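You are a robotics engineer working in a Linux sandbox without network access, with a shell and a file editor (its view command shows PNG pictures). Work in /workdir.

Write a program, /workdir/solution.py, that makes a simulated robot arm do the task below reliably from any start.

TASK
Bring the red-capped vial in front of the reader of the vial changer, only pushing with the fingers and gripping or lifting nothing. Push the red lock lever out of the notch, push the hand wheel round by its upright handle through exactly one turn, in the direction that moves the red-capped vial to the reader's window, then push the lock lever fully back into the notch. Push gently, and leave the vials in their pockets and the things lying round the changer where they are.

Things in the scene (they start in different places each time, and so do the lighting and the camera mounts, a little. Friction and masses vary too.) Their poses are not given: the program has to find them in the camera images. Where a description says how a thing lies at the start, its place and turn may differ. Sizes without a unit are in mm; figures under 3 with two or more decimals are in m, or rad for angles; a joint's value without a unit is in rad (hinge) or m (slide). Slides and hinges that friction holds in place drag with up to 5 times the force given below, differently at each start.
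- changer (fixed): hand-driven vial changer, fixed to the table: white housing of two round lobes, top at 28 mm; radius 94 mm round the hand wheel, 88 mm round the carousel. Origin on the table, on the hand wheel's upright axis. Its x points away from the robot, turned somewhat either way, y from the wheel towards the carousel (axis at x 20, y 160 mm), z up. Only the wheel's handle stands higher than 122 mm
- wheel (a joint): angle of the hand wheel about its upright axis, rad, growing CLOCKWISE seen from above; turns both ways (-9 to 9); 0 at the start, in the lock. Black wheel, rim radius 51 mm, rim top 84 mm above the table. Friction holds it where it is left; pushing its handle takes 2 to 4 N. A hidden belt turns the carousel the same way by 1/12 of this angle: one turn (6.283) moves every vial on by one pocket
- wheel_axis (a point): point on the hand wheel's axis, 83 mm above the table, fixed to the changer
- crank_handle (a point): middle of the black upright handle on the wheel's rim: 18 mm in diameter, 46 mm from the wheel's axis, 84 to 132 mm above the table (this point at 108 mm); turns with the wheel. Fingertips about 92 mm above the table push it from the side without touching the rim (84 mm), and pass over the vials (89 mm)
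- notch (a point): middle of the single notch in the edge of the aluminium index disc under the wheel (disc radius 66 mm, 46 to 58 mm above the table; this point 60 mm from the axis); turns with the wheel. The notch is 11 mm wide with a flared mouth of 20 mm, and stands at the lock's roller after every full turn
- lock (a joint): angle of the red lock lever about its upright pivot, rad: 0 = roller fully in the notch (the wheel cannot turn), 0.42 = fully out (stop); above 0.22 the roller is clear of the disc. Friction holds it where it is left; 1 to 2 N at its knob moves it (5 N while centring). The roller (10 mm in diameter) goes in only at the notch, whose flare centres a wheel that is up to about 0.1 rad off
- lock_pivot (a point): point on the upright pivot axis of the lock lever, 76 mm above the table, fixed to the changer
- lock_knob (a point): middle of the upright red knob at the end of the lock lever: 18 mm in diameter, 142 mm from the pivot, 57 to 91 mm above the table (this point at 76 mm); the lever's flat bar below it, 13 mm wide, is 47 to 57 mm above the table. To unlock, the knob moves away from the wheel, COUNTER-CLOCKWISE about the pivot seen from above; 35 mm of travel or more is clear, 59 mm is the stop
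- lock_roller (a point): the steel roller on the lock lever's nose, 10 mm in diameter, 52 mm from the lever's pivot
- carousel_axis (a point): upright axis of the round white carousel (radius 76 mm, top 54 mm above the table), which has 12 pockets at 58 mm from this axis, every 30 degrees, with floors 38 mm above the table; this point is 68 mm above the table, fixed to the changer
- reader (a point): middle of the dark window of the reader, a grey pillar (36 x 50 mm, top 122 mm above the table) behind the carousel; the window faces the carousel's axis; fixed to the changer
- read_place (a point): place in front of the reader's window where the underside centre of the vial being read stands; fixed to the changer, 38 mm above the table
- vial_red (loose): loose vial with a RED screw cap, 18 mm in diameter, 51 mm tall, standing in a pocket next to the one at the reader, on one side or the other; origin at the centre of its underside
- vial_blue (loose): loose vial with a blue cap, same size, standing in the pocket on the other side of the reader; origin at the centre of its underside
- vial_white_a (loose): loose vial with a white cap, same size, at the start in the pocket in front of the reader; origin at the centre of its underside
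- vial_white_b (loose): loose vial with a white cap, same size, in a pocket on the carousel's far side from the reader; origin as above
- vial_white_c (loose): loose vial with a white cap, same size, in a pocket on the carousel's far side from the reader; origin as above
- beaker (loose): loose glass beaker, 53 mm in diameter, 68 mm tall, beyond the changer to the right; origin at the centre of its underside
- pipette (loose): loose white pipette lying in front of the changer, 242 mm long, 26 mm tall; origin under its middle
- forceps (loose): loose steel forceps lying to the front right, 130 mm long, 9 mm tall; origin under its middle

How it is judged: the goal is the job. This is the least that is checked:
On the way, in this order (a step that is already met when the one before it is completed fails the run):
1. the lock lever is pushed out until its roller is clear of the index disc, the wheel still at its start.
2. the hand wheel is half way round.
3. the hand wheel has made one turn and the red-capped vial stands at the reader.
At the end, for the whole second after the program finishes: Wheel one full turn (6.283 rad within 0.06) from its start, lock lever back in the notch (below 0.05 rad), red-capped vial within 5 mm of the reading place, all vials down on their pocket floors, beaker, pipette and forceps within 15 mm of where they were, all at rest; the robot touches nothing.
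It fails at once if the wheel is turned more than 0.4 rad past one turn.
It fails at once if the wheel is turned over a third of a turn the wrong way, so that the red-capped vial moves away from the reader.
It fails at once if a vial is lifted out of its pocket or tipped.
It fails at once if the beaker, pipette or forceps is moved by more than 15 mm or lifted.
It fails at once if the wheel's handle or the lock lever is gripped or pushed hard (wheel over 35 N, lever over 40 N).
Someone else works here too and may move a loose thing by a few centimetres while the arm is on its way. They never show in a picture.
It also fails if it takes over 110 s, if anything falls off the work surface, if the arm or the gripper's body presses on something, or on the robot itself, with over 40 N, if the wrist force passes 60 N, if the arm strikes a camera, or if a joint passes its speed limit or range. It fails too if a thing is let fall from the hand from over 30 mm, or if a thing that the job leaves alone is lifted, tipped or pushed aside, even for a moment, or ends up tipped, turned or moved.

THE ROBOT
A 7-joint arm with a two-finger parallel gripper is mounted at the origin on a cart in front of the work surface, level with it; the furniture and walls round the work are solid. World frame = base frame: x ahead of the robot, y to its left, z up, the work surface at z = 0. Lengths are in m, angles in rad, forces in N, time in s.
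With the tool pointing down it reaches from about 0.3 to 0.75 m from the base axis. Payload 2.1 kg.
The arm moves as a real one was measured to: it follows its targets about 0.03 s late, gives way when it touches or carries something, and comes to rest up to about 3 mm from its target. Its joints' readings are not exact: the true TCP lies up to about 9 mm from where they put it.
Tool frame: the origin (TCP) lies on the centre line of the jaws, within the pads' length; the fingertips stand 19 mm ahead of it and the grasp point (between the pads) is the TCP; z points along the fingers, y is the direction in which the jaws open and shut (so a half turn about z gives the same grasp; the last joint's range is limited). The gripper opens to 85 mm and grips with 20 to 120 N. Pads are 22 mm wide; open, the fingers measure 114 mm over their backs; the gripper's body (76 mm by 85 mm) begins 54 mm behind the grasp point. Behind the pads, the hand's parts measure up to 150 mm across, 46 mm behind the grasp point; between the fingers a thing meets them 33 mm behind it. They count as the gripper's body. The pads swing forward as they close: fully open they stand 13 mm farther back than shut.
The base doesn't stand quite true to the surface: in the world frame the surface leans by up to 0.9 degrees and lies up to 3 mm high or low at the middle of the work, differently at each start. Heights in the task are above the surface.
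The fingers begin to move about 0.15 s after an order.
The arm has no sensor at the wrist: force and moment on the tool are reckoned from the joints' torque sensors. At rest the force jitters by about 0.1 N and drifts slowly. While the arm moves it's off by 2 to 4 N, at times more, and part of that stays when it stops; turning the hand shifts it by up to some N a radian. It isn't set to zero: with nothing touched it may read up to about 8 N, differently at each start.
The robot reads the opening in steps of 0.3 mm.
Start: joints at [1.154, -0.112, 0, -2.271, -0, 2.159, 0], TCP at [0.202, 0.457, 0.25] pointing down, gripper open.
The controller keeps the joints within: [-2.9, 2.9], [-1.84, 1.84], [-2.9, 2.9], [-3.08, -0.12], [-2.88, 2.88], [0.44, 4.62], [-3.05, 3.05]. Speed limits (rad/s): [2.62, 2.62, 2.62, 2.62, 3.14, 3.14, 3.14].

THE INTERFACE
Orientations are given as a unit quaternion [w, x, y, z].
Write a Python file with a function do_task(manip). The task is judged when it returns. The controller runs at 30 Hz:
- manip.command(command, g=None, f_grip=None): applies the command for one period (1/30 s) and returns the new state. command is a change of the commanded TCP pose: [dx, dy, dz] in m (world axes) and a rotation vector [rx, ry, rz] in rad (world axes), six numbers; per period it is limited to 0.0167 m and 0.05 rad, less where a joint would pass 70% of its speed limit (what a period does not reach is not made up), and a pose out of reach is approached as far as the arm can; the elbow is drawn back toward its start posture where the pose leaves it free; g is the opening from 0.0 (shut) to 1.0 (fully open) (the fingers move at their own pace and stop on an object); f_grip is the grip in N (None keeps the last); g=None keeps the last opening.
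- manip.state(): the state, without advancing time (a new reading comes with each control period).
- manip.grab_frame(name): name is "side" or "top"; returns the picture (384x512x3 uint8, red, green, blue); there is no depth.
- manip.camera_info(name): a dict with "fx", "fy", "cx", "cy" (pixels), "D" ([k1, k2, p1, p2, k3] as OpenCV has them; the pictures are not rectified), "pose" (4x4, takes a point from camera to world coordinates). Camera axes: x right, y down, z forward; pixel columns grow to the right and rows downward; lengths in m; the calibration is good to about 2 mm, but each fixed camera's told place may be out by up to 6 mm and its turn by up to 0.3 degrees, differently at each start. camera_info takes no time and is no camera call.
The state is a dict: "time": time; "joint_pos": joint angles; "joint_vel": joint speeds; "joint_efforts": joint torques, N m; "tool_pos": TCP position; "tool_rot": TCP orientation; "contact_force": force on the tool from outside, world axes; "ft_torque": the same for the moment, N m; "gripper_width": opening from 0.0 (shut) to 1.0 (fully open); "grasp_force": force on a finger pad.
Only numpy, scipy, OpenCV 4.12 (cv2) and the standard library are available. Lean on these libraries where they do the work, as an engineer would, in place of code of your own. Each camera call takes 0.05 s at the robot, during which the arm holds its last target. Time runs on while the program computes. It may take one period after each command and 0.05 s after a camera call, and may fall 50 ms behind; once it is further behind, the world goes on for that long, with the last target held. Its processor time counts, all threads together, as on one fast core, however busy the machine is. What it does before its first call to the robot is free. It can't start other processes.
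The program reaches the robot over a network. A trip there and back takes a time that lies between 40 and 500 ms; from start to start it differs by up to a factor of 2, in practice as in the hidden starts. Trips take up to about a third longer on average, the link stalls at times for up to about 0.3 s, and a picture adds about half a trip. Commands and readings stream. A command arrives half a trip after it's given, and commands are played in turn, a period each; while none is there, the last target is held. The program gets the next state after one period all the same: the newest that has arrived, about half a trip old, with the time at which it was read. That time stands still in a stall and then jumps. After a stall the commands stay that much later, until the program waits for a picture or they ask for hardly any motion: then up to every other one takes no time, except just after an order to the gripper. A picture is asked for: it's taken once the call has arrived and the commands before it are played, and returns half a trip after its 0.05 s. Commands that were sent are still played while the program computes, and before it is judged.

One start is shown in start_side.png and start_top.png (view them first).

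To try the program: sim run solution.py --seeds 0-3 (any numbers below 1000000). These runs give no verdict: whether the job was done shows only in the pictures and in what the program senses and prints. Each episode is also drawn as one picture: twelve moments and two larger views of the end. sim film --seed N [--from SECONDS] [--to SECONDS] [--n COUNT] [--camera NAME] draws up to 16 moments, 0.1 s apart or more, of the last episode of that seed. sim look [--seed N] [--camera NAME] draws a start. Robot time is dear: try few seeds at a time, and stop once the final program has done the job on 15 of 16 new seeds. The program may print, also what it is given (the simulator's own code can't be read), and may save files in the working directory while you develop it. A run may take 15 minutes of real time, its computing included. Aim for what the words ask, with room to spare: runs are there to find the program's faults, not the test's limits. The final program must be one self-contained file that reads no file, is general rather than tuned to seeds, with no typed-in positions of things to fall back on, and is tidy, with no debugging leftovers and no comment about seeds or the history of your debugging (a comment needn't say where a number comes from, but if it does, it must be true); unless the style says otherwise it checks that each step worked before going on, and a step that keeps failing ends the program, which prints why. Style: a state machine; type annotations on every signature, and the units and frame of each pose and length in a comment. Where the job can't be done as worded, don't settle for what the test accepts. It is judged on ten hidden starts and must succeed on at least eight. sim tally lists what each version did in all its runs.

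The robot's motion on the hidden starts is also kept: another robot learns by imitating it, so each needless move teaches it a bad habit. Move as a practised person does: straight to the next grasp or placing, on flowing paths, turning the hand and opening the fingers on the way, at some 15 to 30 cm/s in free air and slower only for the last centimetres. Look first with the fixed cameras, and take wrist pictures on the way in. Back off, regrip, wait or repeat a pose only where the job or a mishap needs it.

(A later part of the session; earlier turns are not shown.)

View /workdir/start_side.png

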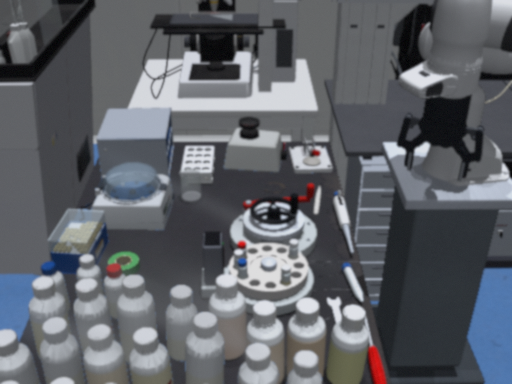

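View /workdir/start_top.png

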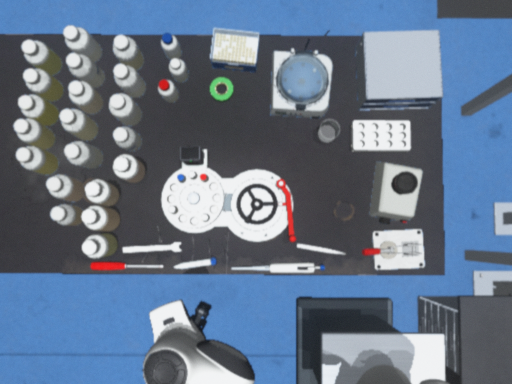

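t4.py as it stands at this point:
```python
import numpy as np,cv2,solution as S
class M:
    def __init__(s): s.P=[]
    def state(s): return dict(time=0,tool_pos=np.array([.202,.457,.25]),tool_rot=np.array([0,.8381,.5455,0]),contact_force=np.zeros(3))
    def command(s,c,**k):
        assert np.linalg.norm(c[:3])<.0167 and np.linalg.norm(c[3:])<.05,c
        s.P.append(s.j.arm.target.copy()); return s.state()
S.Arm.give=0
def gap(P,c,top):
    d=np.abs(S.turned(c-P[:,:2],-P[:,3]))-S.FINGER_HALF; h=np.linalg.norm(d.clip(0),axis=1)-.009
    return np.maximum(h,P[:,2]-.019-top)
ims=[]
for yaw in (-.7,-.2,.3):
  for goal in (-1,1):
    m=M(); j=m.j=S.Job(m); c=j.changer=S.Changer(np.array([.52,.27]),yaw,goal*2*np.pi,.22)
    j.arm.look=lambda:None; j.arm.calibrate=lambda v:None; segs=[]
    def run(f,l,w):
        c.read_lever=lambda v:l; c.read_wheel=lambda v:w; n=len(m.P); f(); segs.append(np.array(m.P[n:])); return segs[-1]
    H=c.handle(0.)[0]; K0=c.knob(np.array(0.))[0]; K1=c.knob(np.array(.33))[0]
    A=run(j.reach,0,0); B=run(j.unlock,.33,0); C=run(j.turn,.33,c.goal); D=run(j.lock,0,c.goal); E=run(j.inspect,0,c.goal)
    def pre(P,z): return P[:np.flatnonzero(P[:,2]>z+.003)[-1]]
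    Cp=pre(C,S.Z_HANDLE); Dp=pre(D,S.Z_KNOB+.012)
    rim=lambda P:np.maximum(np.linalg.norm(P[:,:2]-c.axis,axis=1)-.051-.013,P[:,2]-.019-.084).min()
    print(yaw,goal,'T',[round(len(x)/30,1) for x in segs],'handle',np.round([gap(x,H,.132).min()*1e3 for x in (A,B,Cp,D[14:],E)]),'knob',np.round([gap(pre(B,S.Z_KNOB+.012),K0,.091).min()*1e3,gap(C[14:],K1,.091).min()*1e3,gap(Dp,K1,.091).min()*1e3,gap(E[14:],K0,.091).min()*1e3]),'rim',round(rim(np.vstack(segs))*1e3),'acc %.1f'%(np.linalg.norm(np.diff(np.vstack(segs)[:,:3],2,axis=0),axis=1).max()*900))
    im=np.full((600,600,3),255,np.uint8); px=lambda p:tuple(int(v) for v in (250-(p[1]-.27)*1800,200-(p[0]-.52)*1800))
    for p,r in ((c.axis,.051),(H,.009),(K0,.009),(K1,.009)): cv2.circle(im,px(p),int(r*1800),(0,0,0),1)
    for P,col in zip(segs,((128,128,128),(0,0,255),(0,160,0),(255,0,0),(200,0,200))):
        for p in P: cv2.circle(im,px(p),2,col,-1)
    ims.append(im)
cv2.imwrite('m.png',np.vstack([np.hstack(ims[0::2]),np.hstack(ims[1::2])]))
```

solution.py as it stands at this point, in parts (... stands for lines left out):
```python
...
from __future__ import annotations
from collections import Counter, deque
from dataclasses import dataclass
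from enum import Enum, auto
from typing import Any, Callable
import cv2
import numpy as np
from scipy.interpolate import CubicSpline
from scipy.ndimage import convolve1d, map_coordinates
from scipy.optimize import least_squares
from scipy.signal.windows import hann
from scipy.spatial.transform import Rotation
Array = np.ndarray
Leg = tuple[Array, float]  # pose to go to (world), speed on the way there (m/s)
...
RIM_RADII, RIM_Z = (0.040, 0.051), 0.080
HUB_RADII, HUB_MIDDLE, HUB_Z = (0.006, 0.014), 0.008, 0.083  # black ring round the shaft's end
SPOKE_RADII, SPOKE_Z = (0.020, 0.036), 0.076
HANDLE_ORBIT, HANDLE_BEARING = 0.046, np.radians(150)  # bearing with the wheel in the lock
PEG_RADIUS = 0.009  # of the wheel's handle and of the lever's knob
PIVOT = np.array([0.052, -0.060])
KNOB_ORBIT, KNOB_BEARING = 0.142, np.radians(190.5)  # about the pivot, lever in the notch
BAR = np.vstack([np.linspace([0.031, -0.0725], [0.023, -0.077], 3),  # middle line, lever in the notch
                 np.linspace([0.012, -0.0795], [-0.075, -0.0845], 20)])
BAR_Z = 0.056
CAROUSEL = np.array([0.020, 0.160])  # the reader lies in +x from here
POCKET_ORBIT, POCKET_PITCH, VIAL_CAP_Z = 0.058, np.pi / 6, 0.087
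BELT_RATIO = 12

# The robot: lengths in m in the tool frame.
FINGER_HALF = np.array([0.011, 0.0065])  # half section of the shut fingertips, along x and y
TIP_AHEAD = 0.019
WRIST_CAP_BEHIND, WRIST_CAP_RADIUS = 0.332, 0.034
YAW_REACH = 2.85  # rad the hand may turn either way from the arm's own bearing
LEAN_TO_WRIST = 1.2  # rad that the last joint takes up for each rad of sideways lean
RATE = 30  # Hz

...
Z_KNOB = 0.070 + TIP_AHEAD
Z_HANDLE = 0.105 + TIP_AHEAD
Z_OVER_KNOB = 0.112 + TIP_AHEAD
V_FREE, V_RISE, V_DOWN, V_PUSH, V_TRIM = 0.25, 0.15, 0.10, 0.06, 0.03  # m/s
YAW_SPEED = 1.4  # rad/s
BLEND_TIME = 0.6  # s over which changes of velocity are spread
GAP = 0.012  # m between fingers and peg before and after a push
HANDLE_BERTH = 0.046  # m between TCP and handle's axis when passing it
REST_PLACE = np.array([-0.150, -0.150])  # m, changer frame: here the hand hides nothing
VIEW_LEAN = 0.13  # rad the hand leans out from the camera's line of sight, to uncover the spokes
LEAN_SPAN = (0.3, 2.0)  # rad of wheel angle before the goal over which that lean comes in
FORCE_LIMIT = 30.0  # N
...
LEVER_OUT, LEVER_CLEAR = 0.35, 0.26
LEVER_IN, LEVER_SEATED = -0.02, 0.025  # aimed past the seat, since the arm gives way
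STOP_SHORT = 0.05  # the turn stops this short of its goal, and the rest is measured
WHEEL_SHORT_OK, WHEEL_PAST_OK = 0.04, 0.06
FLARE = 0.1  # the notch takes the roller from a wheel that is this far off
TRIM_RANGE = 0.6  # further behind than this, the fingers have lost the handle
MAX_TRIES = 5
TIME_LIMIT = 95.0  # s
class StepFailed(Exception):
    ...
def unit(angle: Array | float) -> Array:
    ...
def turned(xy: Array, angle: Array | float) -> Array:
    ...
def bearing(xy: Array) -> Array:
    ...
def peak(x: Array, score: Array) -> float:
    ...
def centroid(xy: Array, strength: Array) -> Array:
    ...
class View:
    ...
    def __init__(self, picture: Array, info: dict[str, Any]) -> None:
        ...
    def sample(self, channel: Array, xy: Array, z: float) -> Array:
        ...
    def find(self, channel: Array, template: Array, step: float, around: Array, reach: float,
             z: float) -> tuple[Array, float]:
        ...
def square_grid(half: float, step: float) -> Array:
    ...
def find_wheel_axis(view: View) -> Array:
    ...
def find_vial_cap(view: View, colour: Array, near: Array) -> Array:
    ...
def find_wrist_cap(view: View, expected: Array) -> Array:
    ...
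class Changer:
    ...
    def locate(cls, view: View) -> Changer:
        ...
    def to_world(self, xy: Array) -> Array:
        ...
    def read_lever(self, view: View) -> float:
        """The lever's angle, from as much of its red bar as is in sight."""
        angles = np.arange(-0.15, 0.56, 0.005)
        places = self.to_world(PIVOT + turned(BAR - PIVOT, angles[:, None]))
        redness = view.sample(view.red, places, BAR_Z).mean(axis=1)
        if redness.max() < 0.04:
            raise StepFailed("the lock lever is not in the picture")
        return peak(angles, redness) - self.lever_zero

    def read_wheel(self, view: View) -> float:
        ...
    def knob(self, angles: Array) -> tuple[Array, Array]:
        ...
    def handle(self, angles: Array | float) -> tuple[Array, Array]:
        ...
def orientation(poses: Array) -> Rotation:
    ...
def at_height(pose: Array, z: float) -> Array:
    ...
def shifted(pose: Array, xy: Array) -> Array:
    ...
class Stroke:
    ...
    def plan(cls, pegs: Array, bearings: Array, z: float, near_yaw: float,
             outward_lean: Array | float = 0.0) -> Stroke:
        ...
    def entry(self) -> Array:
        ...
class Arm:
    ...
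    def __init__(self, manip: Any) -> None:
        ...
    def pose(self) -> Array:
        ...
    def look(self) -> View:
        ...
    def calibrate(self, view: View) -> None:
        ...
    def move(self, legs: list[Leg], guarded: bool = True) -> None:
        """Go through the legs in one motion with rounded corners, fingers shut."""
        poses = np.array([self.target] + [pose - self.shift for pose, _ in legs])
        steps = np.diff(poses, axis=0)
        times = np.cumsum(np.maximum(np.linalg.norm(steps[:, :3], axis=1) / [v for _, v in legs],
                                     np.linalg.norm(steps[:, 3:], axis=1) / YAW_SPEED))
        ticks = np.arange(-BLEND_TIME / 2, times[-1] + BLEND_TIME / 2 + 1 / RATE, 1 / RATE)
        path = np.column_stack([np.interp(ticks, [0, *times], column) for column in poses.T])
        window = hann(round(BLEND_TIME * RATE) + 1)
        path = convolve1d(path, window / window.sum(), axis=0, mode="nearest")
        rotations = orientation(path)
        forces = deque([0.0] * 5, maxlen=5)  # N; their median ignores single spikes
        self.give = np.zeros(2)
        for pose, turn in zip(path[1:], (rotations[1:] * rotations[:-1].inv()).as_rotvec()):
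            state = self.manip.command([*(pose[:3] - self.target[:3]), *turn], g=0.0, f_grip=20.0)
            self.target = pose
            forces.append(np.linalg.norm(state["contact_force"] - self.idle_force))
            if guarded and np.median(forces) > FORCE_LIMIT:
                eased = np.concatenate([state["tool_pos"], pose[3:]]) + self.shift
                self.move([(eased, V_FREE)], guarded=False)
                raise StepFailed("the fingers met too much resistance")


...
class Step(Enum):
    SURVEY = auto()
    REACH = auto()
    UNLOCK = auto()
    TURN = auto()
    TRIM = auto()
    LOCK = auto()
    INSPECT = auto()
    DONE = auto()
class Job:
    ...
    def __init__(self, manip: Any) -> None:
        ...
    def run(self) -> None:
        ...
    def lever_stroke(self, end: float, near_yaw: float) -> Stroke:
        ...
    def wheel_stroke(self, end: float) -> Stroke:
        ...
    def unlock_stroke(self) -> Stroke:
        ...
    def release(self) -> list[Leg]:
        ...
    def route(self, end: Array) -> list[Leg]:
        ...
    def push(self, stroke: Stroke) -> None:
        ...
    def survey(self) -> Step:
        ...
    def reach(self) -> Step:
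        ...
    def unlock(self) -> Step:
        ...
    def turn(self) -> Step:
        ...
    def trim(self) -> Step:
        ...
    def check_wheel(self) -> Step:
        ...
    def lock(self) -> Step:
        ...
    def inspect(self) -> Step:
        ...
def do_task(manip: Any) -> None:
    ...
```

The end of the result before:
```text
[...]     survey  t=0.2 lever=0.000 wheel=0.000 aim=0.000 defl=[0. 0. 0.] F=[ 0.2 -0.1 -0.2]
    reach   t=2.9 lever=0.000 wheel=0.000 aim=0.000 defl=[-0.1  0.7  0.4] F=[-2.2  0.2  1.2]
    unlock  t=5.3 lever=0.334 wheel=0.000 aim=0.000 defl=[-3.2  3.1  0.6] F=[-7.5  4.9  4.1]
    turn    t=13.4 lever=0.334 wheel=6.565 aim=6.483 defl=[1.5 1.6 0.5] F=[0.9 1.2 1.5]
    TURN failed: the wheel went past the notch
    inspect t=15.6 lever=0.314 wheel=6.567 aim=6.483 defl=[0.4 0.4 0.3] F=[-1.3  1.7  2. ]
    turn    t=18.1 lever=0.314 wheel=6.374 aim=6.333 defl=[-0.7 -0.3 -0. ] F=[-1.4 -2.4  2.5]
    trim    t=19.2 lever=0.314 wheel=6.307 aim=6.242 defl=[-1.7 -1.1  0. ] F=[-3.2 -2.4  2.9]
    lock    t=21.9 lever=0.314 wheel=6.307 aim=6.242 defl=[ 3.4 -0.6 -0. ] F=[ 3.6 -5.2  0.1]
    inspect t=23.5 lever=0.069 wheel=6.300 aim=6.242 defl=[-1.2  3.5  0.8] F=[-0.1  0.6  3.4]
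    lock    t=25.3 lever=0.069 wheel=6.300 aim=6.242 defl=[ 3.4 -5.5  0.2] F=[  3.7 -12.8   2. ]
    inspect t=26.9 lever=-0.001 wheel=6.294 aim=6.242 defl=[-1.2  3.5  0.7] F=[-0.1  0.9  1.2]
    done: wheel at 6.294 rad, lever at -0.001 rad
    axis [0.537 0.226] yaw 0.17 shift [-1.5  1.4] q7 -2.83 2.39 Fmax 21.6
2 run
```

```bash
cd /workdir; cat > t5.py <<'E'
import pickle,numpy as np,solution as S,glob
np.set_printoptions(linewidth=220,suppress=True)
def alt(c,v,p):
    angles=np.arange(-0.15,0.56,0.005); r=v.sample(v.red,c.to_world(S.PIVOT+S.turned(S.BAR-S.PIVOT,angles[:,None])),S.BAR_Z)
    return r,angles
for f in sorted(glob.glob('data/r*.pkl')):
    log,pics,info,ch,sh=pickle.load(open(f,'rb')); V=[S.View(p[0],info) for p in pics]; c=S.Changer.locate(V[0])
    r,a=alt(c,V[2],1)
    qv=np.abs([s['joint_vel'] for _,s in log])/[2.62,2.62,2.62,2.62,3.14,3.14,3.14]; i=qv.max(1).argmax()
    print(f,np.round([c.read_lever(V[2]),c.read_lever(V[3]),c.lever_zero],3),'vmax',qv[i].round(2),round(log[i][1]['time'],2))
    print('   ',np.round([S.peak(a,x) if x.max()>.1 else 0 for x in r.T],2)[:16]); print('   ',r.max(0).round(2)[:16])
E
python3 t5.py
```

```text
data/r000.pkl [ 0.334  0.318 -0.   ] vmax [0.17 0.06 0.   0.06 0.11 0.01 0.64] 13.59
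    [0.34 0.34 0.33 0.32 0.33 0.32 0.31 0.32 0.32 0.32 0.32 0.32 0.34 0.36 0.37 0.  ]
    [0.64 0.65 0.67 0.67 0.67 0.67 0.66 0.67 0.67 0.66 0.66 0.65 0.61 0.58 0.3  0.01]
data/r001.pkl [ 0.324  0.298 -0.006] vmax [0.18 0.01 0.03 0.08 0.09 0.   0.6 ] 16.98
    [0.31 0.31 0.3  0.3  0.29 0.29 0.28 0.29 0.29 0.29 0.29 0.29 0.3  0.33 0.33 0.33]
    [0.66 0.64 0.65 0.65 0.63 0.65 0.65 0.64 0.65 0.65 0.65 0.65 0.62 0.58 0.51 0.53]
data/r002.pkl [0.362 0.341 0.016] vmax [0.12 0.14 0.   0.16 0.01 0.02 0.5 ] 7.0
    [0.42 0.4  0.4  0.38 0.38 0.36 0.36 0.36 0.37 0.36 0.36 0.36 0.36 0.4  0.41 0.41]
    [0.66 0.66 0.67 0.63 0.63 0.61 0.61 0.59 0.59 0.57 0.57 0.56 0.54 0.36 0.3  0.16]
data/r003.pkl [0.323 0.318 0.016] vmax [0.15 0.16 0.   0.19 0.06 0.02 0.57] 15.08
    [0.37 0.37 0.36 0.33 0.33 0.3  0.32 0.33 0.33 0.33 0.33 0.35 0.38 0.   0.   0.  ]
    [0.54 0.54 0.55 0.57 0.57 0.57 0.57 0.56 0.58 0.57 0.58 0.54 0.42 0.1  0.01 0.01]
data/r004.pkl [0.337 0.325 0.015] vmax [0.11 0.15 0.03 0.21 0.   0.05 0.44] 7.51
    [0.41 0.4  0.38 0.36 0.35 0.34 0.33 0.34 0.34 0.34 0.34 0.35 0.35 0.36 0.35 0.35]
    [0.75 0.75 0.74 0.73 0.73 0.74 0.74 0.73 0.74 0.74 0.74 0.75 0.74 0.74 0.75 0.75]
data/r005.pkl [ 0.358  0.33  -0.002] vmax [0.12 0.08 0.   0.13 0.   0.05 0.5 ] 7.25
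    [0.35 0.35 0.36 0.34 0.33 0.32 0.32 0.33 0.33 0.33 0.33 0.33 0.34 0.38 0.38 0.38]
    [0.81 0.82 0.81 0.81 0.8  0.81 0.81 0.81 0.8  0.81 0.81 0.81 0.75 0.52 0.46 0.54]
data/r006.pkl [0.311 0.305 0.005] vmax [0.13 0.13 0.   0.2  0.   0.06 0.46] 6.92
    [0.39 0.37 0.36 0.32 0.31 0.3  0.3  0.32 0.31 0.31 0.31 0.31 0.31 0.31 0.31 0.32]
    [0.71 0.7  0.69 0.67 0.67 0.68 0.69 0.69 0.72 0.73 0.73 0.75 0.77 0.76 0.73 0.73]
data/r007.pkl [ 0.335  0.317 -0.001] vmax [0.14 0.05 0.01 0.07 0.   0.03 0.5 ] 6.95
    [0.35 0.35 0.34 0.32 0.33 0.31 0.3  0.31 0.32 0.31 0.31 0.31 0.32 0.35 0.36 0.36]
    [0.61 0.6  0.6  0.59 0.6  0.6  0.59 0.58 0.58 0.58 0.58 0.58 0.57 0.45 0.26 0.22]
data/r008.pkl [0.323 0.317 0.016] vmax [0.09 0.   0.03 0.   0.15 0.   0.55] 11.8
    [0.37 0.37 0.35 0.33 0.33 0.3  0.32 0.33 0.33 0.33 0.33 0.35 0.38 0.   0.   0.  ]
    [0.54 0.54 0.55 0.56 0.57 0.57 0.57 0.56 0.58 0.57 0.58 0.54 0.43 0.1  0.01 0.01]
data/r009.pkl [ 0.334  0.316 -0.001] vmax [0.14 0.   0.02 0.02 0.2  0.07 0.71] 20.13
    [0.35 0.34 0.33 0.32 0.33 0.31 0.3  0.31 0.32 0.31 0.31 0.31 0.32 0.35 0.36 0.36]
    [0.6  0.6  0.62 0.59 0.6  0.6  0.59 0.58 0.58 0.58 0.58 0.59 0.57 0.45 0.26 0.21]
```

```bash
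cd /workdir; python3 - <<'E'
s=open('solution.py').read()
def R(a,b):
    global s
    assert a in s,a
    s=s.replace(a,b)
R('''        redness = view.sample(view.red, places, BAR_Z).mean(axis=1)
        if redness.max() < 0.04:
            raise StepFailed("the lock lever is not in the picture")
        return peak(angles, redness) - self.lever_zero
''','''        redness = view.sample(view.red, places, BAR_Z).T
        in_sight = redness[redness.max(axis=1) > max(0.1, 0.5 * redness.max())]
        if len(in_sight) < 3:
            raise StepFailed("the lock lever is not in the picture")
        return float(np.median([peak(angles, arc) for arc in in_sight])) - self.lever_zero
''')
R("np.arange(-0.15, 0.56, 0.005)","np.arange(-0.2, 0.62, 0.005)")
R("np.array([0.011, 0.0065])  # half section of the shut fingertips, along x and y","np.array([0.011, 0.009])  # rough half section of the shut fingers, along x and y")
R('''        times = np.cumsum(np.maximum(np.linalg.norm(steps[:, :3], axis=1) / [v for _, v in legs],
                                     np.linalg.norm(steps[:, 3:], axis=1) / YAW_SPEED))
''','''        lengths = np.linalg.norm(steps[:, :3], axis=1)
        turns = np.abs(steps[:, 3]) + LEAN_TO_WRIST * np.linalg.norm(steps[:, 4:], axis=1)
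        times = np.cumsum(np.maximum(lengths / [speed for _, speed in legs], turns / YAW_SPEED))
''')
open('solution.py','w').write(s)
t=open('t4.py').read()
t=t.replace("d=np.abs(S.turned(c-P[:,:2],-P[:,3]))-S.FINGER_HALF; h=np.linalg.norm(d.clip(0),axis=1)-.009","h=np.min([np.linalg.norm((np.abs(S.turned(c-P[:,:2],-P[:,3]))-b).clip(0),axis=1) for b in ([.011,.0065],[.007,.0145])],0)-.009").replace("z+.003","z+.0055")
open('t4.py','w').write(t)
E
python3 t4.py; python3 t5.py | grep pkl; cat solution.py
```

```text
-0.7 -1 T [1.8, 2.1, 7.9, 2.8, 1.3] handle [ 70.  70.  19.  31. 114.] knob [12. 10. 12. 12.] rim 21 acc 0.9
-0.7 1 T [2.9, 2.1, 7.4, 3.9, 1.3] handle [ 70.  70.   8.  10. 114.] knob [12. 10. 14. 12.] rim 21 acc 1.0
-0.2 -1 T [1.9, 2.1, 7.7, 3.0, 1.3] handle [ 70.  70.  22.  27. 114.] knob [12. 10. 12. 12.] rim 21 acc 0.9
-0.2 1 T [2.6, 2.1, 7.4, 3.7, 1.3] handle [ 70.  70.   4.  11. 114.] knob [12. 10. 14. 12.] rim 21 acc 1.0
0.3 -1 T [2.1, 2.1, 7.2, 3.1, 1.3] handle [ 57.  70.  25.  25. 114.] knob [12. 10. 12. 12.] rim 21 acc 0.9
0.3 1 T [2.2, 2.1, 7.3, 3.3, 1.3] handle [ 58.  70.   4.  12. 114.] knob [12. 10. 14. 12.] rim 21 acc 1.0
data/r000.pkl [0.321 0.316 0.002] vmax [0.17 0.06 0.   0.06 0.11 0.01 0.64] 13.59
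data/r001.pkl [ 0.302  0.298 -0.005] vmax [0.18 0.01 0.03 0.08 0.09 0.   0.6 ] 16.98
data/r002.pkl [0.347 0.342 0.018] vmax [0.12 0.14 0.   0.16 0.01 0.02 0.5 ] 7.0
data/r003.pkl [0.308 0.31  0.024] vmax [0.15 0.16 0.   0.19 0.06 0.02 0.57] 15.08
data/r004.pkl [0.335 0.326 0.017] vmax [0.11 0.15 0.03 0.21 0.   0.05 0.44] 7.51
data/r005.pkl [0.337 0.328 0.001] vmax [0.12 0.08 0.   0.13 0.   0.05 0.5 ] 7.25
data/r006.pkl [0.31  0.308 0.004] vmax [0.13 0.13 0.   0.2  0.   0.06 0.46] 6.92
data/r007.pkl [0.321 0.315 0.   ] vmax [0.14 0.05 0.01 0.07 0.   0.03 0.5 ] 6.95
data/r008.pkl [0.309 0.316 0.024] vmax [0.09 0.   0.03 0.   0.15 0.   0.55] 11.8
data/r009.pkl [0.32  0.317 0.   ] vmax [0.14 0.   0.02 0.02 0.2  0.07 0.71] 20.13
"""Index the vial changer by one pocket, pushing only with the shut fingers.

The top camera finds the changer, and also the dark cap on the robot's wrist, which ties the
camera's picture of the world to the arm's own readings. The hand then pushes the lock lever
out, takes the wheel's handle once round and pushes the lever back, looking after each push.

Lengths are in m, angles in rad, counter-clockwise from above. Frames:
  world    the base frame as the top camera sees it; all planning is done in it
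  robot    the base frame as the arm's readings give it (world minus Arm.shift)
  changer  origin on the table under the wheel's axis, y towards the carousel, z up
  tool     origin at the TCP, z along the fingers, y along the jaws' travel
A pose is [x, y, z, yaw, lean_x, lean_y]: the TCP's place (m), the heading of the tool's x axis
(rad, not wrapped) and the hand's lean from upright as a level rotation vector (rad).
"""
from __future__ import annotations

from collections import Counter, deque
from dataclasses import dataclass
from enum import Enum, auto
from typing import Any, Callable

import cv2
import numpy as np
from scipy.interpolate import CubicSpline
from scipy.ndimage import convolve1d, map_coordinates
from scipy.optimize import least_squares
from scipy.signal.windows import hann
from scipy.spatial.transform import Rotation

Array = np.ndarray
Leg = tuple[Array, float]  # pose to go to (world), speed on the way there (m/s)

# The changer: places and heights in m, bearings in rad, all in the changer frame.
RIM_RADII, RIM_Z = (0.040, 0.051), 0.080
HUB_RADII, HUB_MIDDLE, HUB_Z = (0.006, 0.014), 0.008, 0.083  # black ring round the shaft's end
SPOKE_RADII, SPOKE_Z = (0.020, 0.036), 0.076
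HANDLE_ORBIT, HANDLE_BEARING = 0.046, np.radians(150)  # bearing with the wheel in the lock
PEG_RADIUS = 0.009  # of the wheel's handle and of the lever's knob
PIVOT = np.array([0.052, -0.060])
KNOB_ORBIT, KNOB_BEARING = 0.142, np.radians(190.5)  # about the pivot, lever in the notch
BAR = np.vstack([np.linspace([0.031, -0.0725], [0.023, -0.077], 3),  # middle line, lever in the notch
                 np.linspace([0.012, -0.0795], [-0.075, -0.0845], 20)])
BAR_Z = 0.056
CAROUSEL = np.array([0.020, 0.160])  # the reader lies in +x from here
POCKET_ORBIT, POCKET_PITCH, VIAL_CAP_Z = 0.058, np.pi / 6, 0.087
BELT_RATIO = 12

# The robot: lengths in m in the tool frame.
FINGER_HALF = np.array([0.011, 0.009])  # rough half section of the shut fingers, along x and y
TIP_AHEAD = 0.019
WRIST_CAP_BEHIND, WRIST_CAP_RADIUS = 0.332, 0.034
YAW_REACH = 2.85  # rad the hand may turn either way from the arm's own bearing
LEAN_TO_WRIST = 1.2  # rad that the last joint takes up for each rad of sideways lean
RATE = 30  # Hz

# TCP heights in m, world frame.
Z_KNOB = 0.070 + TIP_AHEAD
Z_HANDLE = 0.105 + TIP_AHEAD
Z_OVER_KNOB = 0.112 + TIP_AHEAD

V_FREE, V_RISE, V_DOWN, V_PUSH, V_TRIM = 0.25, 0.15, 0.10, 0.06, 0.03  # m/s
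YAW_SPEED = 1.4  # rad/s
BLEND_TIME = 0.6  # s over which changes of velocity are spread
GAP = 0.012  # m between fingers and peg before and after a push
HANDLE_BERTH = 0.046  # m between TCP and handle's axis when passing it
REST_PLACE = np.array([-0.150, -0.150])  # m, changer frame: here the hand hides nothing
VIEW_LEAN = 0.13  # rad the hand leans out from the camera's line of sight, to uncover the spokes
LEAN_SPAN = (0.3, 2.0)  # rad of wheel angle before the goal over which that lean comes in
FORCE_LIMIT = 30.0  # N

# Lever angles (0 in the notch) and wheel angles, rad.
LEVER_OUT, LEVER_CLEAR = 0.35, 0.26
LEVER_IN, LEVER_SEATED = -0.02, 0.025  # aimed past the seat, since the arm gives way
STOP_SHORT = 0.05  # the turn stops this short of its goal, and the rest is measured
WHEEL_SHORT_OK, WHEEL_PAST_OK = 0.04, 0.06
FLARE = 0.1  # the notch takes the roller from a wheel that is this far off
TRIM_RANGE = 0.6  # further behind than this, the fingers have lost the handle
MAX_TRIES = 5
TIME_LIMIT = 95.0  # s


class StepFailed(Exception):
    """A step did not have its effect; the text says why."""


def unit(angle: Array | float) -> Array:
    """Level unit vectors (..., 2) with the given bearings."""
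    return np.stack([np.cos(angle), np.sin(angle)], axis=-1)


def turned(xy: Array, angle: Array | float) -> Array:
    """Level vectors (..., 2) turned counter-clockwise by angle."""
    return xy[..., :1] * unit(angle) + xy[..., 1:] * unit(angle + np.pi / 2)


def bearing(xy: Array) -> Array:
    return np.arctan2(xy[..., 1], xy[..., 0])


def peak(x: Array, score: Array) -> float:
    """The x in the middle of the score's highest hump."""
    weight = np.maximum(score - (0.7 * score.max() + 0.3 * np.median(score)), 0) + 1e-12
    return float(np.average(x, weights=weight))


def centroid(xy: Array, strength: Array) -> Array:
    """The middle of the strongest spot in a patch of places xy (n, n, 2)."""
    weight = np.maximum(strength - 0.45 * strength.max(), 0)
    return np.average(xy.reshape(-1, 2), axis=0, weights=weight.ravel())


# ---------------------------------------------------------------- seeing

class View:
    """One picture of the top camera, read at world places xy (..., 2) and heights z, in m."""

    def __init__(self, picture: Array, info: dict[str, Any]) -> None:
        self.matrix = np.array([[info["fx"], 0, info["cx"]], [0, info["fy"], info["cy"]], [0, 0, 1]])
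        self.distortion = np.asarray(info["D"], float)
        self.from_world = np.linalg.inv(info["pose"])[:3]
        self.eye = np.asarray(info["pose"])[:3, 3]  # world xyz of the camera, m
        r, g, b = cv2.split(picture.astype(np.float32))
        self.grey = (r + g + b) / 3
        self.log_grey = np.log(self.grey + 10)  # tells black parts from mere shadows
        self.red = np.maximum(r - np.maximum(g, b), 0) / 255
        self.blue = np.maximum(b - np.maximum(r, g), 0) / 255

    def sample(self, channel: Array, xy: Array, z: float) -> Array:
        points = np.insert(xy.reshape(-1, 2), 2, z, axis=1)
        pixels = cv2.projectPoints(points, cv2.Rodrigues(self.from_world[:, :3])[0],
                                   self.from_world[:, 3], self.matrix, self.distortion)[0]
        return map_coordinates(channel, pixels[:, 0, ::-1].T, order=1).reshape(xy.shape[:-1])

    def find(self, channel: Array, template: Array, step: float, around: Array, reach: float,
             z: float) -> tuple[Array, float]:
        """World xy and correlation of a square template's best match at height z.

        The template has step m to the cell; it is sought within reach m of the world xy around.
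        """
        size = round(2 * reach / step) + len(template)
        corner = around - step * (size - 1) / 2
        cell_to_world = np.array([[step, 0, corner[0]], [0, step, corner[1]], [0, 0, z], [0, 0, 1]])
        maps = cv2.initUndistortRectifyMap(self.matrix, self.distortion,
                                           np.linalg.inv(self.from_world @ cell_to_world),
                                           np.eye(3), (size, size), cv2.CV_32FC1)
        plan = cv2.remap(channel, *maps, cv2.INTER_LINEAR, borderMode=cv2.BORDER_REPLICATE)
        scores = cv2.matchTemplate(plan, template.astype(np.float32), cv2.TM_CCOEFF_NORMED)
        _, best, _, cell = cv2.minMaxLoc(scores)
        return corner + step * (np.array(cell) + (len(template) - 1) / 2), best


def square_grid(half: float, step: float) -> Array:
    """Level offsets (n, n, 2) in m, up to half either way."""
    ticks = step * np.arange(-round(half / step), round(half / step) + 1)
    return np.stack(np.meshgrid(ticks, ticks), axis=-1)


def find_wheel_axis(view: View) -> Array:
    """World xy of the wheel's axis, from its black rim and hub on the bright disc."""
    step = 0.002
    radius = np.linalg.norm(square_grid(0.062, step), axis=-1)
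    black = sum((radius > inner) & (radius < outer) for inner, outer in (RIM_RADII, HUB_RADII))
    axis, match = view.find(view.log_grey, 1 - black, step, view.eye[:2], 0.35, RIM_Z)
    if match < 0.5:
        raise StepFailed("the hand wheel is not in the picture")
    # Shadows beside the rim pull that match aside; the steel end of the shaft is free of them.
    offsets = square_grid(HUB_MIDDLE, 0.0005)
    inside = np.linalg.norm(offsets, axis=-1) < HUB_MIDDLE
    for _ in range(3):
        axis = axis + centroid(offsets, view.sample(view.grey, axis + offsets, HUB_Z) * inside)
    return axis


def find_vial_cap(view: View, colour: Array, near: Array) -> Array:
    """World xy of the coloured vial cap that stands within 10 mm of the world xy near."""
    patch = near + square_grid(0.02, 0.001)
    strength = view.sample(colour, patch, VIAL_CAP_Z)
    if strength.max() < 0.06:
        raise StepFailed("a coloured vial cap is not in the picture")
    return centroid(patch, strength)


def find_wrist_cap(view: View, expected: Array) -> Array:
    """World xy of the dark round cap on the wrist, given where the arm reckons it (xyz, m)."""
    step, z = 0.001, expected[2]
    radius = np.linalg.norm(square_grid(WRIST_CAP_RADIUS + 0.005, step), axis=-1)
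    template = np.where(radius > WRIST_CAP_RADIUS + 0.005, 0.5, radius > WRIST_CAP_RADIUS)
    rough, _ = view.find(view.grey, template, step, expected[:2], 0.025, z)
    rays = unit(np.linspace(0, 2 * np.pi, 48, False))
    radii = WRIST_CAP_RADIUS + np.linspace(-0.007, 0.007, 57)
    profiles = view.sample(view.grey, rough + rays[:, None] * radii[:, None], z)
    rise = profiles[:, 8:] - profiles[:, :-8]
    edge = rough + rays * radii[4:-4][rise.argmax(axis=1), None]
    fit = least_squares(lambda c: np.linalg.norm(edge - c[:2], axis=1) - c[2],
                        np.append(rough, WRIST_CAP_RADIUS), loss="cauchy", f_scale=0.0006)
    if np.median(np.abs(fit.fun)) > 0.0012 or abs(fit.x[2] - WRIST_CAP_RADIUS) > 0.003:
        raise StepFailed("the wrist's cap is not in the picture")
    return fit.x[:2]


@dataclass
class Changer:
    """Where the changer stands, and how its moving parts are read from a picture."""

    axis: Array  # world xy of the wheel's axis, m
    yaw: float  # world bearing of the changer's x axis, rad
    goal: float  # wheel angle that brings the red vial to the reader, rad counter-clockwise
    view_lean: float  # outward lean of a hand at the handle that leaves the spokes in sight, rad
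    lever_zero: float = 0.0  # readings of the locked changer, rad
    wheel_zero: float = 0.0

    @classmethod
    def locate(cls, view: View) -> Changer:
        """Find the locked changer by its wheel, its lever and the two coloured caps."""
        axis = find_wheel_axis(view)
        pockets = CAROUSEL + POCKET_ORBIT * unit(np.array([POCKET_PITCH, -POCKET_PITCH]))
        yaws = np.arange(-np.pi / 2, np.pi / 2, 0.02)[:, None]
        bar = view.sample(view.red, axis + turned(BAR, yaws), BAR_Z)
        caps = view.sample(view.red + view.blue, axis + turned(pockets, yaws), VIAL_CAP_Z)
        best = np.argmax(bar.mean(axis=1) * caps.min(axis=1))
        places = axis + turned(pockets, yaws[best])
        red_side = int(np.argmax(view.sample(view.red, places, VIAL_CAP_Z)))
        between = (find_vial_cap(view, view.red, places[red_side])
                   + find_vial_cap(view, view.blue, places[1 - red_side])) / 2
        yaw = float(bearing(between - axis) - bearing(pockets.mean(axis=0)))
        sight_lean = (view.eye[:2] - axis) @ unit(yaw + HANDLE_BEARING) / (view.eye[2] - RIM_Z)
        changer = cls(axis, yaw, 2 * np.pi if red_side else -2 * np.pi, VIEW_LEAN + sight_lean)
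        changer.lever_zero = changer.read_lever(view)
        changer.wheel_zero = changer.read_wheel(view)
        if abs(changer.lever_zero) > 0.06 or abs(changer.wheel_zero) > 0.1:
            raise StepFailed("lever and wheel do not look like those of a locked changer")
        return changer

    def to_world(self, xy: Array) -> Array:
        return self.axis + turned(xy, self.yaw)

    def read_lever(self, view: View) -> float:
        """The lever's angle, from as much of its red bar as is in sight."""
        angles = np.arange(-0.2, 0.62, 0.005)
        places = self.to_world(PIVOT + turned(BAR - PIVOT, angles[:, None]))
        redness = view.sample(view.red, places, BAR_Z).T
        in_sight = redness[redness.max(axis=1) > max(0.1, 0.5 * redness.max())]
        if len(in_sight) < 3:
            raise StepFailed("the lock lever is not in the picture")
        return float(np.median([peak(angles, arc) for arc in in_sight])) - self.lever_zero

    def read_wheel(self, view: View) -> float:
        """The wheel's angle from its start: roughly by the red vial, finely by the spokes."""
        bearings = np.arange(-2 * POCKET_PITCH, 2 * POCKET_PITCH, 0.02)
        orbit = self.to_world(CAROUSEL + POCKET_ORBIT * unit(bearings))
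        cap = find_vial_cap(view, view.red, orbit[np.argmax(view.sample(view.red, orbit, VIAL_CAP_Z))])
        rough = self.goal + BELT_RATIO * (bearing(cap - self.to_world(CAROUSEL)) - self.yaw)

        # The spoke that carries the handle is left out: the handle and the fingers hide it.
        angles = rough + np.arange(-0.8, 0.8, 0.01)
        spokes = HANDLE_BEARING + angles[:, None, None] + np.array([[-2], [2]]) * np.pi / 3
        line = np.linspace([SPOKE_RADII[0], 0], [SPOKE_RADII[1], 0], 7)
        left, middle, right = (
            view.sample(view.log_grey, self.to_world(turned(line + [0, side], spokes)), SPOKE_Z)
            for side in (0.008, 0, -0.008))
        in_sight = np.maximum(np.minimum(left, right) - middle, 0)
        if in_sight.mean(axis=(1, 2)).max() < 0.2:
            raise StepFailed("the wheel's spokes are not in the picture")
        return peak(angles, in_sight.mean(axis=(1, 2))) - self.wheel_zero

    def knob(self, angles: Array) -> tuple[Array, Array]:
        """World xy of the knob at the lever angles, and its world bearings from the pivot."""
        bearings = self.yaw + KNOB_BEARING + angles
        return self.to_world(PIVOT) + KNOB_ORBIT * unit(bearings), bearings

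    def handle(self, angles: Array | float) -> tuple[Array, Array]:
        """World xy of the handle at the wheel angles, and its world bearings from the axis."""
        bearings = self.yaw + HANDLE_BEARING + angles
        return self.axis + HANDLE_ORBIT * unit(bearings), bearings


# ---------------------------------------------------------------- moving

def orientation(poses: Array) -> Rotation:
    """Tool-to-base rotations of the poses (n, 6)."""
    down = Rotation.from_euler("xz", np.insert(poses[:, 3:4], 0, np.pi, axis=1))
    return Rotation.from_rotvec(np.insert(poses[:, 4:], 2, 0, axis=1)) * down


def at_height(pose: Array, z: float) -> Array:
    """The pose with its TCP at the height z, m."""
    return np.concatenate([pose[:2], [z], pose[3:]])


def shifted(pose: Array, xy: Array) -> Array:
    """The pose moved by the level offset xy, m."""
    return pose + np.pad(xy, (0, 4))


@dataclass
class Stroke:
    """A push with the narrow side of the shut fingers on an upright peg that goes round an axis."""

    poses: Array  # (n, 6) hand touching the peg along its way, world frame
    headings: Array  # (n,) world bearings in which the peg moves, rad

    @classmethod
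    def plan(cls, pegs: Array, bearings: Array, z: float, near_yaw: float,
             outward_lean: Array | float = 0.0) -> Stroke:
        """Plan for a peg at the world xy pegs (m) and world bearings from its axis, TCP at z (m).

        The hand turns with the peg, so that the fingers need not slide on it. Where the last
        joint's range ends, the hand stops turning and the peg rolls round the fingers' corner.
        Of the two ways round that the hand may be, the one that needs less of that is taken,
        else the one nearer to near_yaw.
        """
        headings = bearings + np.sign(bearings[-1] - bearings[0]) * np.pi / 2
        square_on = headings + np.pi * np.arange(-5, 6)[:, None]
        leans = np.reshape(outward_lean, (-1, 1)) * unit(bearings + np.pi / 2)
        middle = bearing(pegs) - LEAN_TO_WRIST * np.sum(leans * unit(bearing(pegs)), axis=1)
        within = np.clip(square_on, middle - YAW_REACH, middle + YAW_REACH)
        cost = 10 * np.abs(within - square_on).max(axis=1) + np.abs(within[:, 0] - near_yaw)
        yaws = within[np.argmin(cost)]
        touch = turned(FINGER_HALF * np.tanh(3 * unit(headings - yaws)), yaws)
        places = pegs - PEG_RADIUS * unit(headings) - touch
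        return cls(np.column_stack([places, np.full(len(pegs), z), yaws, leans]), headings)

    @property
    def entry(self) -> Array:
        """The pose (world) from which the stroke is begun, a gap short of the peg."""
        return shifted(self.poses[0], -GAP * unit(self.headings[0]))


class Arm:
    """Streams smooth paths to the robot and takes pictures."""

    def __init__(self, manip: Any) -> None:
        self.manip = manip
        state = manip.state()
        tool_x = Rotation.from_quat(state["tool_rot"], scalar_first=True).apply([1, 0, 0])
        self.target = np.array([*state["tool_pos"], bearing(tool_x), 0, 0])  # pose, robot frame
        self.shift = np.zeros(6)  # pose in the world frame minus pose in the robot frame
        self.give = np.zeros(2)  # level offset of the TCP from its target when last at rest, m
        self.idle_force = np.array(state["contact_force"])  # N

    @property
    def pose(self) -> Array:
        """The commanded pose, world frame."""
        return self.target + self.shift

    def look(self) -> View:
        """Take a picture, which happens once the arm has played all its commands."""
        picture = self.manip.grab_frame("top")
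        self.give = self.manip.state()["tool_pos"][:2] - self.target[:2]
        return View(picture, self.manip.camera_info("top"))

    def calibrate(self, view: View) -> None:
        """Set the shift from where the picture just taken shows the wrist."""
        state = self.manip.state()
        rotation = Rotation.from_quat(state["tool_rot"], scalar_first=True)
        cap = state["tool_pos"] + rotation.apply([0, 0, -WRIST_CAP_BEHIND])
        self.shift[:2] = find_wrist_cap(view, cap) - cap[:2]

    def move(self, legs: list[Leg], guarded: bool = True) -> None:
        """Go through the legs in one motion with rounded corners, fingers shut."""
        poses = np.array([self.target] + [pose - self.shift for pose, _ in legs])
        steps = np.diff(poses, axis=0)
        lengths = np.linalg.norm(steps[:, :3], axis=1)
        turns = np.abs(steps[:, 3]) + LEAN_TO_WRIST * np.linalg.norm(steps[:, 4:], axis=1)
        times = np.cumsum(np.maximum(lengths / [speed for _, speed in legs], turns / YAW_SPEED))
        ticks = np.arange(-BLEND_TIME / 2, times[-1] + BLEND_TIME / 2 + 1 / RATE, 1 / RATE)
        path = np.column_stack([np.interp(ticks, [0, *times], column) for column in poses.T])
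        window = hann(round(BLEND_TIME * RATE) + 1)
        path = convolve1d(path, window / window.sum(), axis=0, mode="nearest")
        rotations = orientation(path)
        forces = deque([0.0] * 5, maxlen=5)  # N; their median ignores single spikes
        self.give = np.zeros(2)
        for pose, turn in zip(path[1:], (rotations[1:] * rotations[:-1].inv()).as_rotvec()):
            state = self.manip.command([*(pose[:3] - self.target[:3]), *turn], g=0.0, f_grip=20.0)
            self.target = pose
            forces.append(np.linalg.norm(state["contact_force"] - self.idle_force))
            if guarded and np.median(forces) > FORCE_LIMIT:
                eased = np.concatenate([state["tool_pos"], pose[3:]]) + self.shift
                self.move([(eased, V_FREE)], guarded=False)
                raise StepFailed("the fingers met too much resistance")


# ---------------------------------------------------------------- the job

class Step(Enum):
    SURVEY = auto()
    REACH = auto()
    UNLOCK = auto()
    TURN = auto()
    TRIM = auto()
    LOCK = auto()
    INSPECT = auto()
    DONE = auto()


class Job:
    """The state machine: each step acts, checks its effect and names the next step."""

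    changer: Changer

    def __init__(self, manip: Any) -> None:
        self.arm = Arm(manip)
        self.lever = 0.0  # lever angle last seen, rad
        self.wheel = 0.0  # wheel angle last seen, rad
        self.wheel_aim = 0.0  # wheel angle to which the hand was last sent, rad
        self.lock_aim = LEVER_IN  # lever angle to which the hand is sent for locking, rad
        self.sense = 1.0  # +1 while the wheel is pushed counter-clockwise, else -1
        self.heading: float | None = None  # world bearing of the push while at a peg, rad
        self.trouble = ""  # what last went amiss

    def run(self) -> None:
        actions: dict[Step, Callable[[], Step]] = {
            Step.SURVEY: self.survey, Step.REACH: self.reach, Step.UNLOCK: self.unlock,
            Step.TURN: self.turn, Step.TRIM: self.trim, Step.LOCK: self.lock,
            Step.INSPECT: self.inspect}
        step, tries = Step.SURVEY, Counter()
        while step is not Step.DONE:
            tries[step] += 1
            late = self.arm.manip.state()["time"] > TIME_LIMIT
            if late or tries[step] > MAX_TRIES:
                print(f"giving up at {step.name}: {'out of time' if late else self.trouble}")
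                self.arm.move(self.release(), guarded=False)
                return
            try:
                step = actions[step]()
            except StepFailed as failure:
                self.trouble = str(failure)
                print(f"{step.name} failed: {failure}")
                step = step if step in (Step.SURVEY, Step.REACH) else Step.INSPECT
        print(f"done: wheel at {self.wheel:.3f} rad, lever at {self.lever:.3f} rad")

    # Paths

    def lever_stroke(self, end: float, near_yaw: float) -> Stroke:
        """The stroke that takes the lever to the angle end."""
        return Stroke.plan(*self.changer.knob(np.linspace(self.lever, end, 8)), Z_KNOB, near_yaw)

    def wheel_stroke(self, end: float) -> Stroke:
        """The stroke that takes the wheel to the angle end, leaning outward near the goal."""
        angles = np.linspace(self.wheel, end, 2 + int(abs(end - self.wheel) / 0.05))
        lean = np.interp(np.abs(self.changer.goal - angles), LEAN_SPAN, [self.changer.view_lean, 0])
        return Stroke.plan(*self.changer.handle(angles), Z_HANDLE, self.arm.pose[3], lean)

    def unlock_stroke(self) -> Stroke:
        """The unlocking stroke, with the hand the way round in which the turn will begin."""
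        return self.lever_stroke(LEVER_OUT, self.wheel_stroke(self.changer.goal).poses[0, 3])

    def release(self) -> list[Leg]:
        """Off the peg that was pushed last, and up to clear the knob and the rim."""
        pose, heading, self.heading = shifted(self.arm.pose, self.arm.give), self.heading, None
        if heading is None:
            return [(at_height(pose, max(pose[2], Z_OVER_KNOB)), V_DOWN)]
        clear = shifted(pose, -(GAP + (Z_OVER_KNOB - pose[2]) / 3) * unit(heading))
        return [(shifted(pose, -GAP / 2 * unit(heading)), V_DOWN),
                (at_height(clear, Z_OVER_KNOB), V_RISE)]

    def route(self, end: Array) -> list[Leg]:
        """To above the pose end (world), curving round the wheel's handle if it is in the way."""
        legs = self.release()
        line = np.linspace(legs[-1][0], at_height(end, Z_OVER_KNOB), 40)
        handle = self.changer.handle(self.wheel)[0]
        offsets = line[:, :2] - handle
        distances = np.linalg.norm(offsets, axis=1)
        if distances.min() < min(HANDLE_BERTH, distances[0], distances[-1]) - 0.002:
            nearest = np.argmin(distances)
            across = unit(bearing(line[-1] - line[0]) + np.pi / 2)
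            aside = offsets[nearest] @ across
            bulge = CubicSpline([0, nearest, len(line) - 1],
                                [0, np.copysign(HANDLE_BERTH, aside) - aside, 0], bc_type="natural")
            line[:, :2] += bulge(np.arange(len(line)))[:, None] * across
        return legs + [(pose, V_FREE) for pose in line[1:]]

    def push(self, stroke: Stroke) -> None:
        """Go to the stroke's start and make it, all in one motion."""
        self.arm.move(self.route(stroke.entry) + [(stroke.entry, V_DOWN)]
                      + [(pose, V_PUSH) for pose in stroke.poses])
        self.heading = stroke.headings[-1]

    # Steps

    def survey(self) -> Step:
        self.changer = Changer.locate(self.arm.look())
        return Step.REACH

    def reach(self) -> Step:
        """Go above the place beside the knob and see there where the hand really is."""
        self.arm.move([(at_height(self.unlock_stroke().entry, Z_OVER_KNOB), V_FREE)])
        self.arm.calibrate(self.arm.look())
        return Step.UNLOCK

    def unlock(self) -> Step:
        """Push the lever out; how far it went also shows where the fingertips really are."""
        self.push(self.unlock_stroke())
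        self.lever = self.changer.read_lever(self.arm.look())
        if self.lever < LEVER_CLEAR:
            raise StepFailed("the lever did not come clear of the disc")
        along = unit(self.heading)
        ahead = (self.lever - LEVER_OUT) * KNOB_ORBIT - self.arm.give @ along  # m
        self.arm.shift[:2] += np.clip(ahead, -GAP / 2, GAP / 2) * along
        return Step.TURN

    def turn(self) -> Step:
        """Push the handle round to just short of the goal."""
        self.sense = np.sign(self.changer.goal - self.wheel)
        self.wheel_aim = self.changer.goal - self.sense * STOP_SHORT
        self.push(self.wheel_stroke(self.wheel_aim))
        return self.check_wheel()

    def trim(self) -> Step:
        """Push the handle on by the angle that the picture showed to be missing."""
        angles = self.wheel_aim + np.linspace(0, self.changer.goal - self.wheel, 5)
        pegs, _ = self.changer.handle(angles)
        self.arm.move([(shifted(self.arm.pose, peg - pegs[0]), V_TRIM) for peg in pegs])
        self.wheel_aim = angles[-1]
        return self.check_wheel()

    def check_wheel(self) -> Step:
        self.wheel = self.changer.read_wheel(self.arm.look())
        left = self.sense * (self.changer.goal - self.wheel)
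        if -WHEEL_PAST_OK < left < WHEEL_SHORT_OK:
            return Step.LOCK
        if left < 0:
            raise StepFailed("the wheel went past the notch")
        if self.sense * (self.wheel_aim - self.wheel) > TRIM_RANGE:
            raise StepFailed("the handle did not come along")
        self.trouble = "the wheel stays short of the notch"
        return Step.TRIM

    def lock(self) -> Step:
        """Push the lever home; the hand hides it there, so the inspection checks it."""
        self.push(self.lever_stroke(self.lock_aim, self.arm.pose[3]))
        self.lock_aim = max(self.lock_aim + LEVER_IN, 4 * LEVER_IN)  # firmer if it takes another go
        self.trouble = "the roller does not go fully into the notch"
        return Step.INSPECT

    def inspect(self) -> Step:
        """Draw back from the changer, read it afresh, and finish or take up the job from there."""
        rest = np.array([*self.changer.to_world(REST_PLACE), Z_OVER_KNOB, 0, 0, 0])
        rest[3] = np.clip(self.arm.pose[3], bearing(rest) - YAW_REACH, bearing(rest) + YAW_REACH)
        self.arm.move(self.route(rest), guarded=False)
        view = self.arm.look()
        self.lever, self.wheel = self.changer.read_lever(view), self.changer.read_wheel(view)
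        off = abs(self.changer.goal - self.wheel)
        if self.lever < LEVER_SEATED and off < FLARE:
            return Step.DONE
        if off < WHEEL_PAST_OK:
            return Step.LOCK
        return Step.UNLOCK if self.lever < LEVER_CLEAR else Step.TURN


def do_task(manip: Any) -> None:
    Job(manip).run()
```

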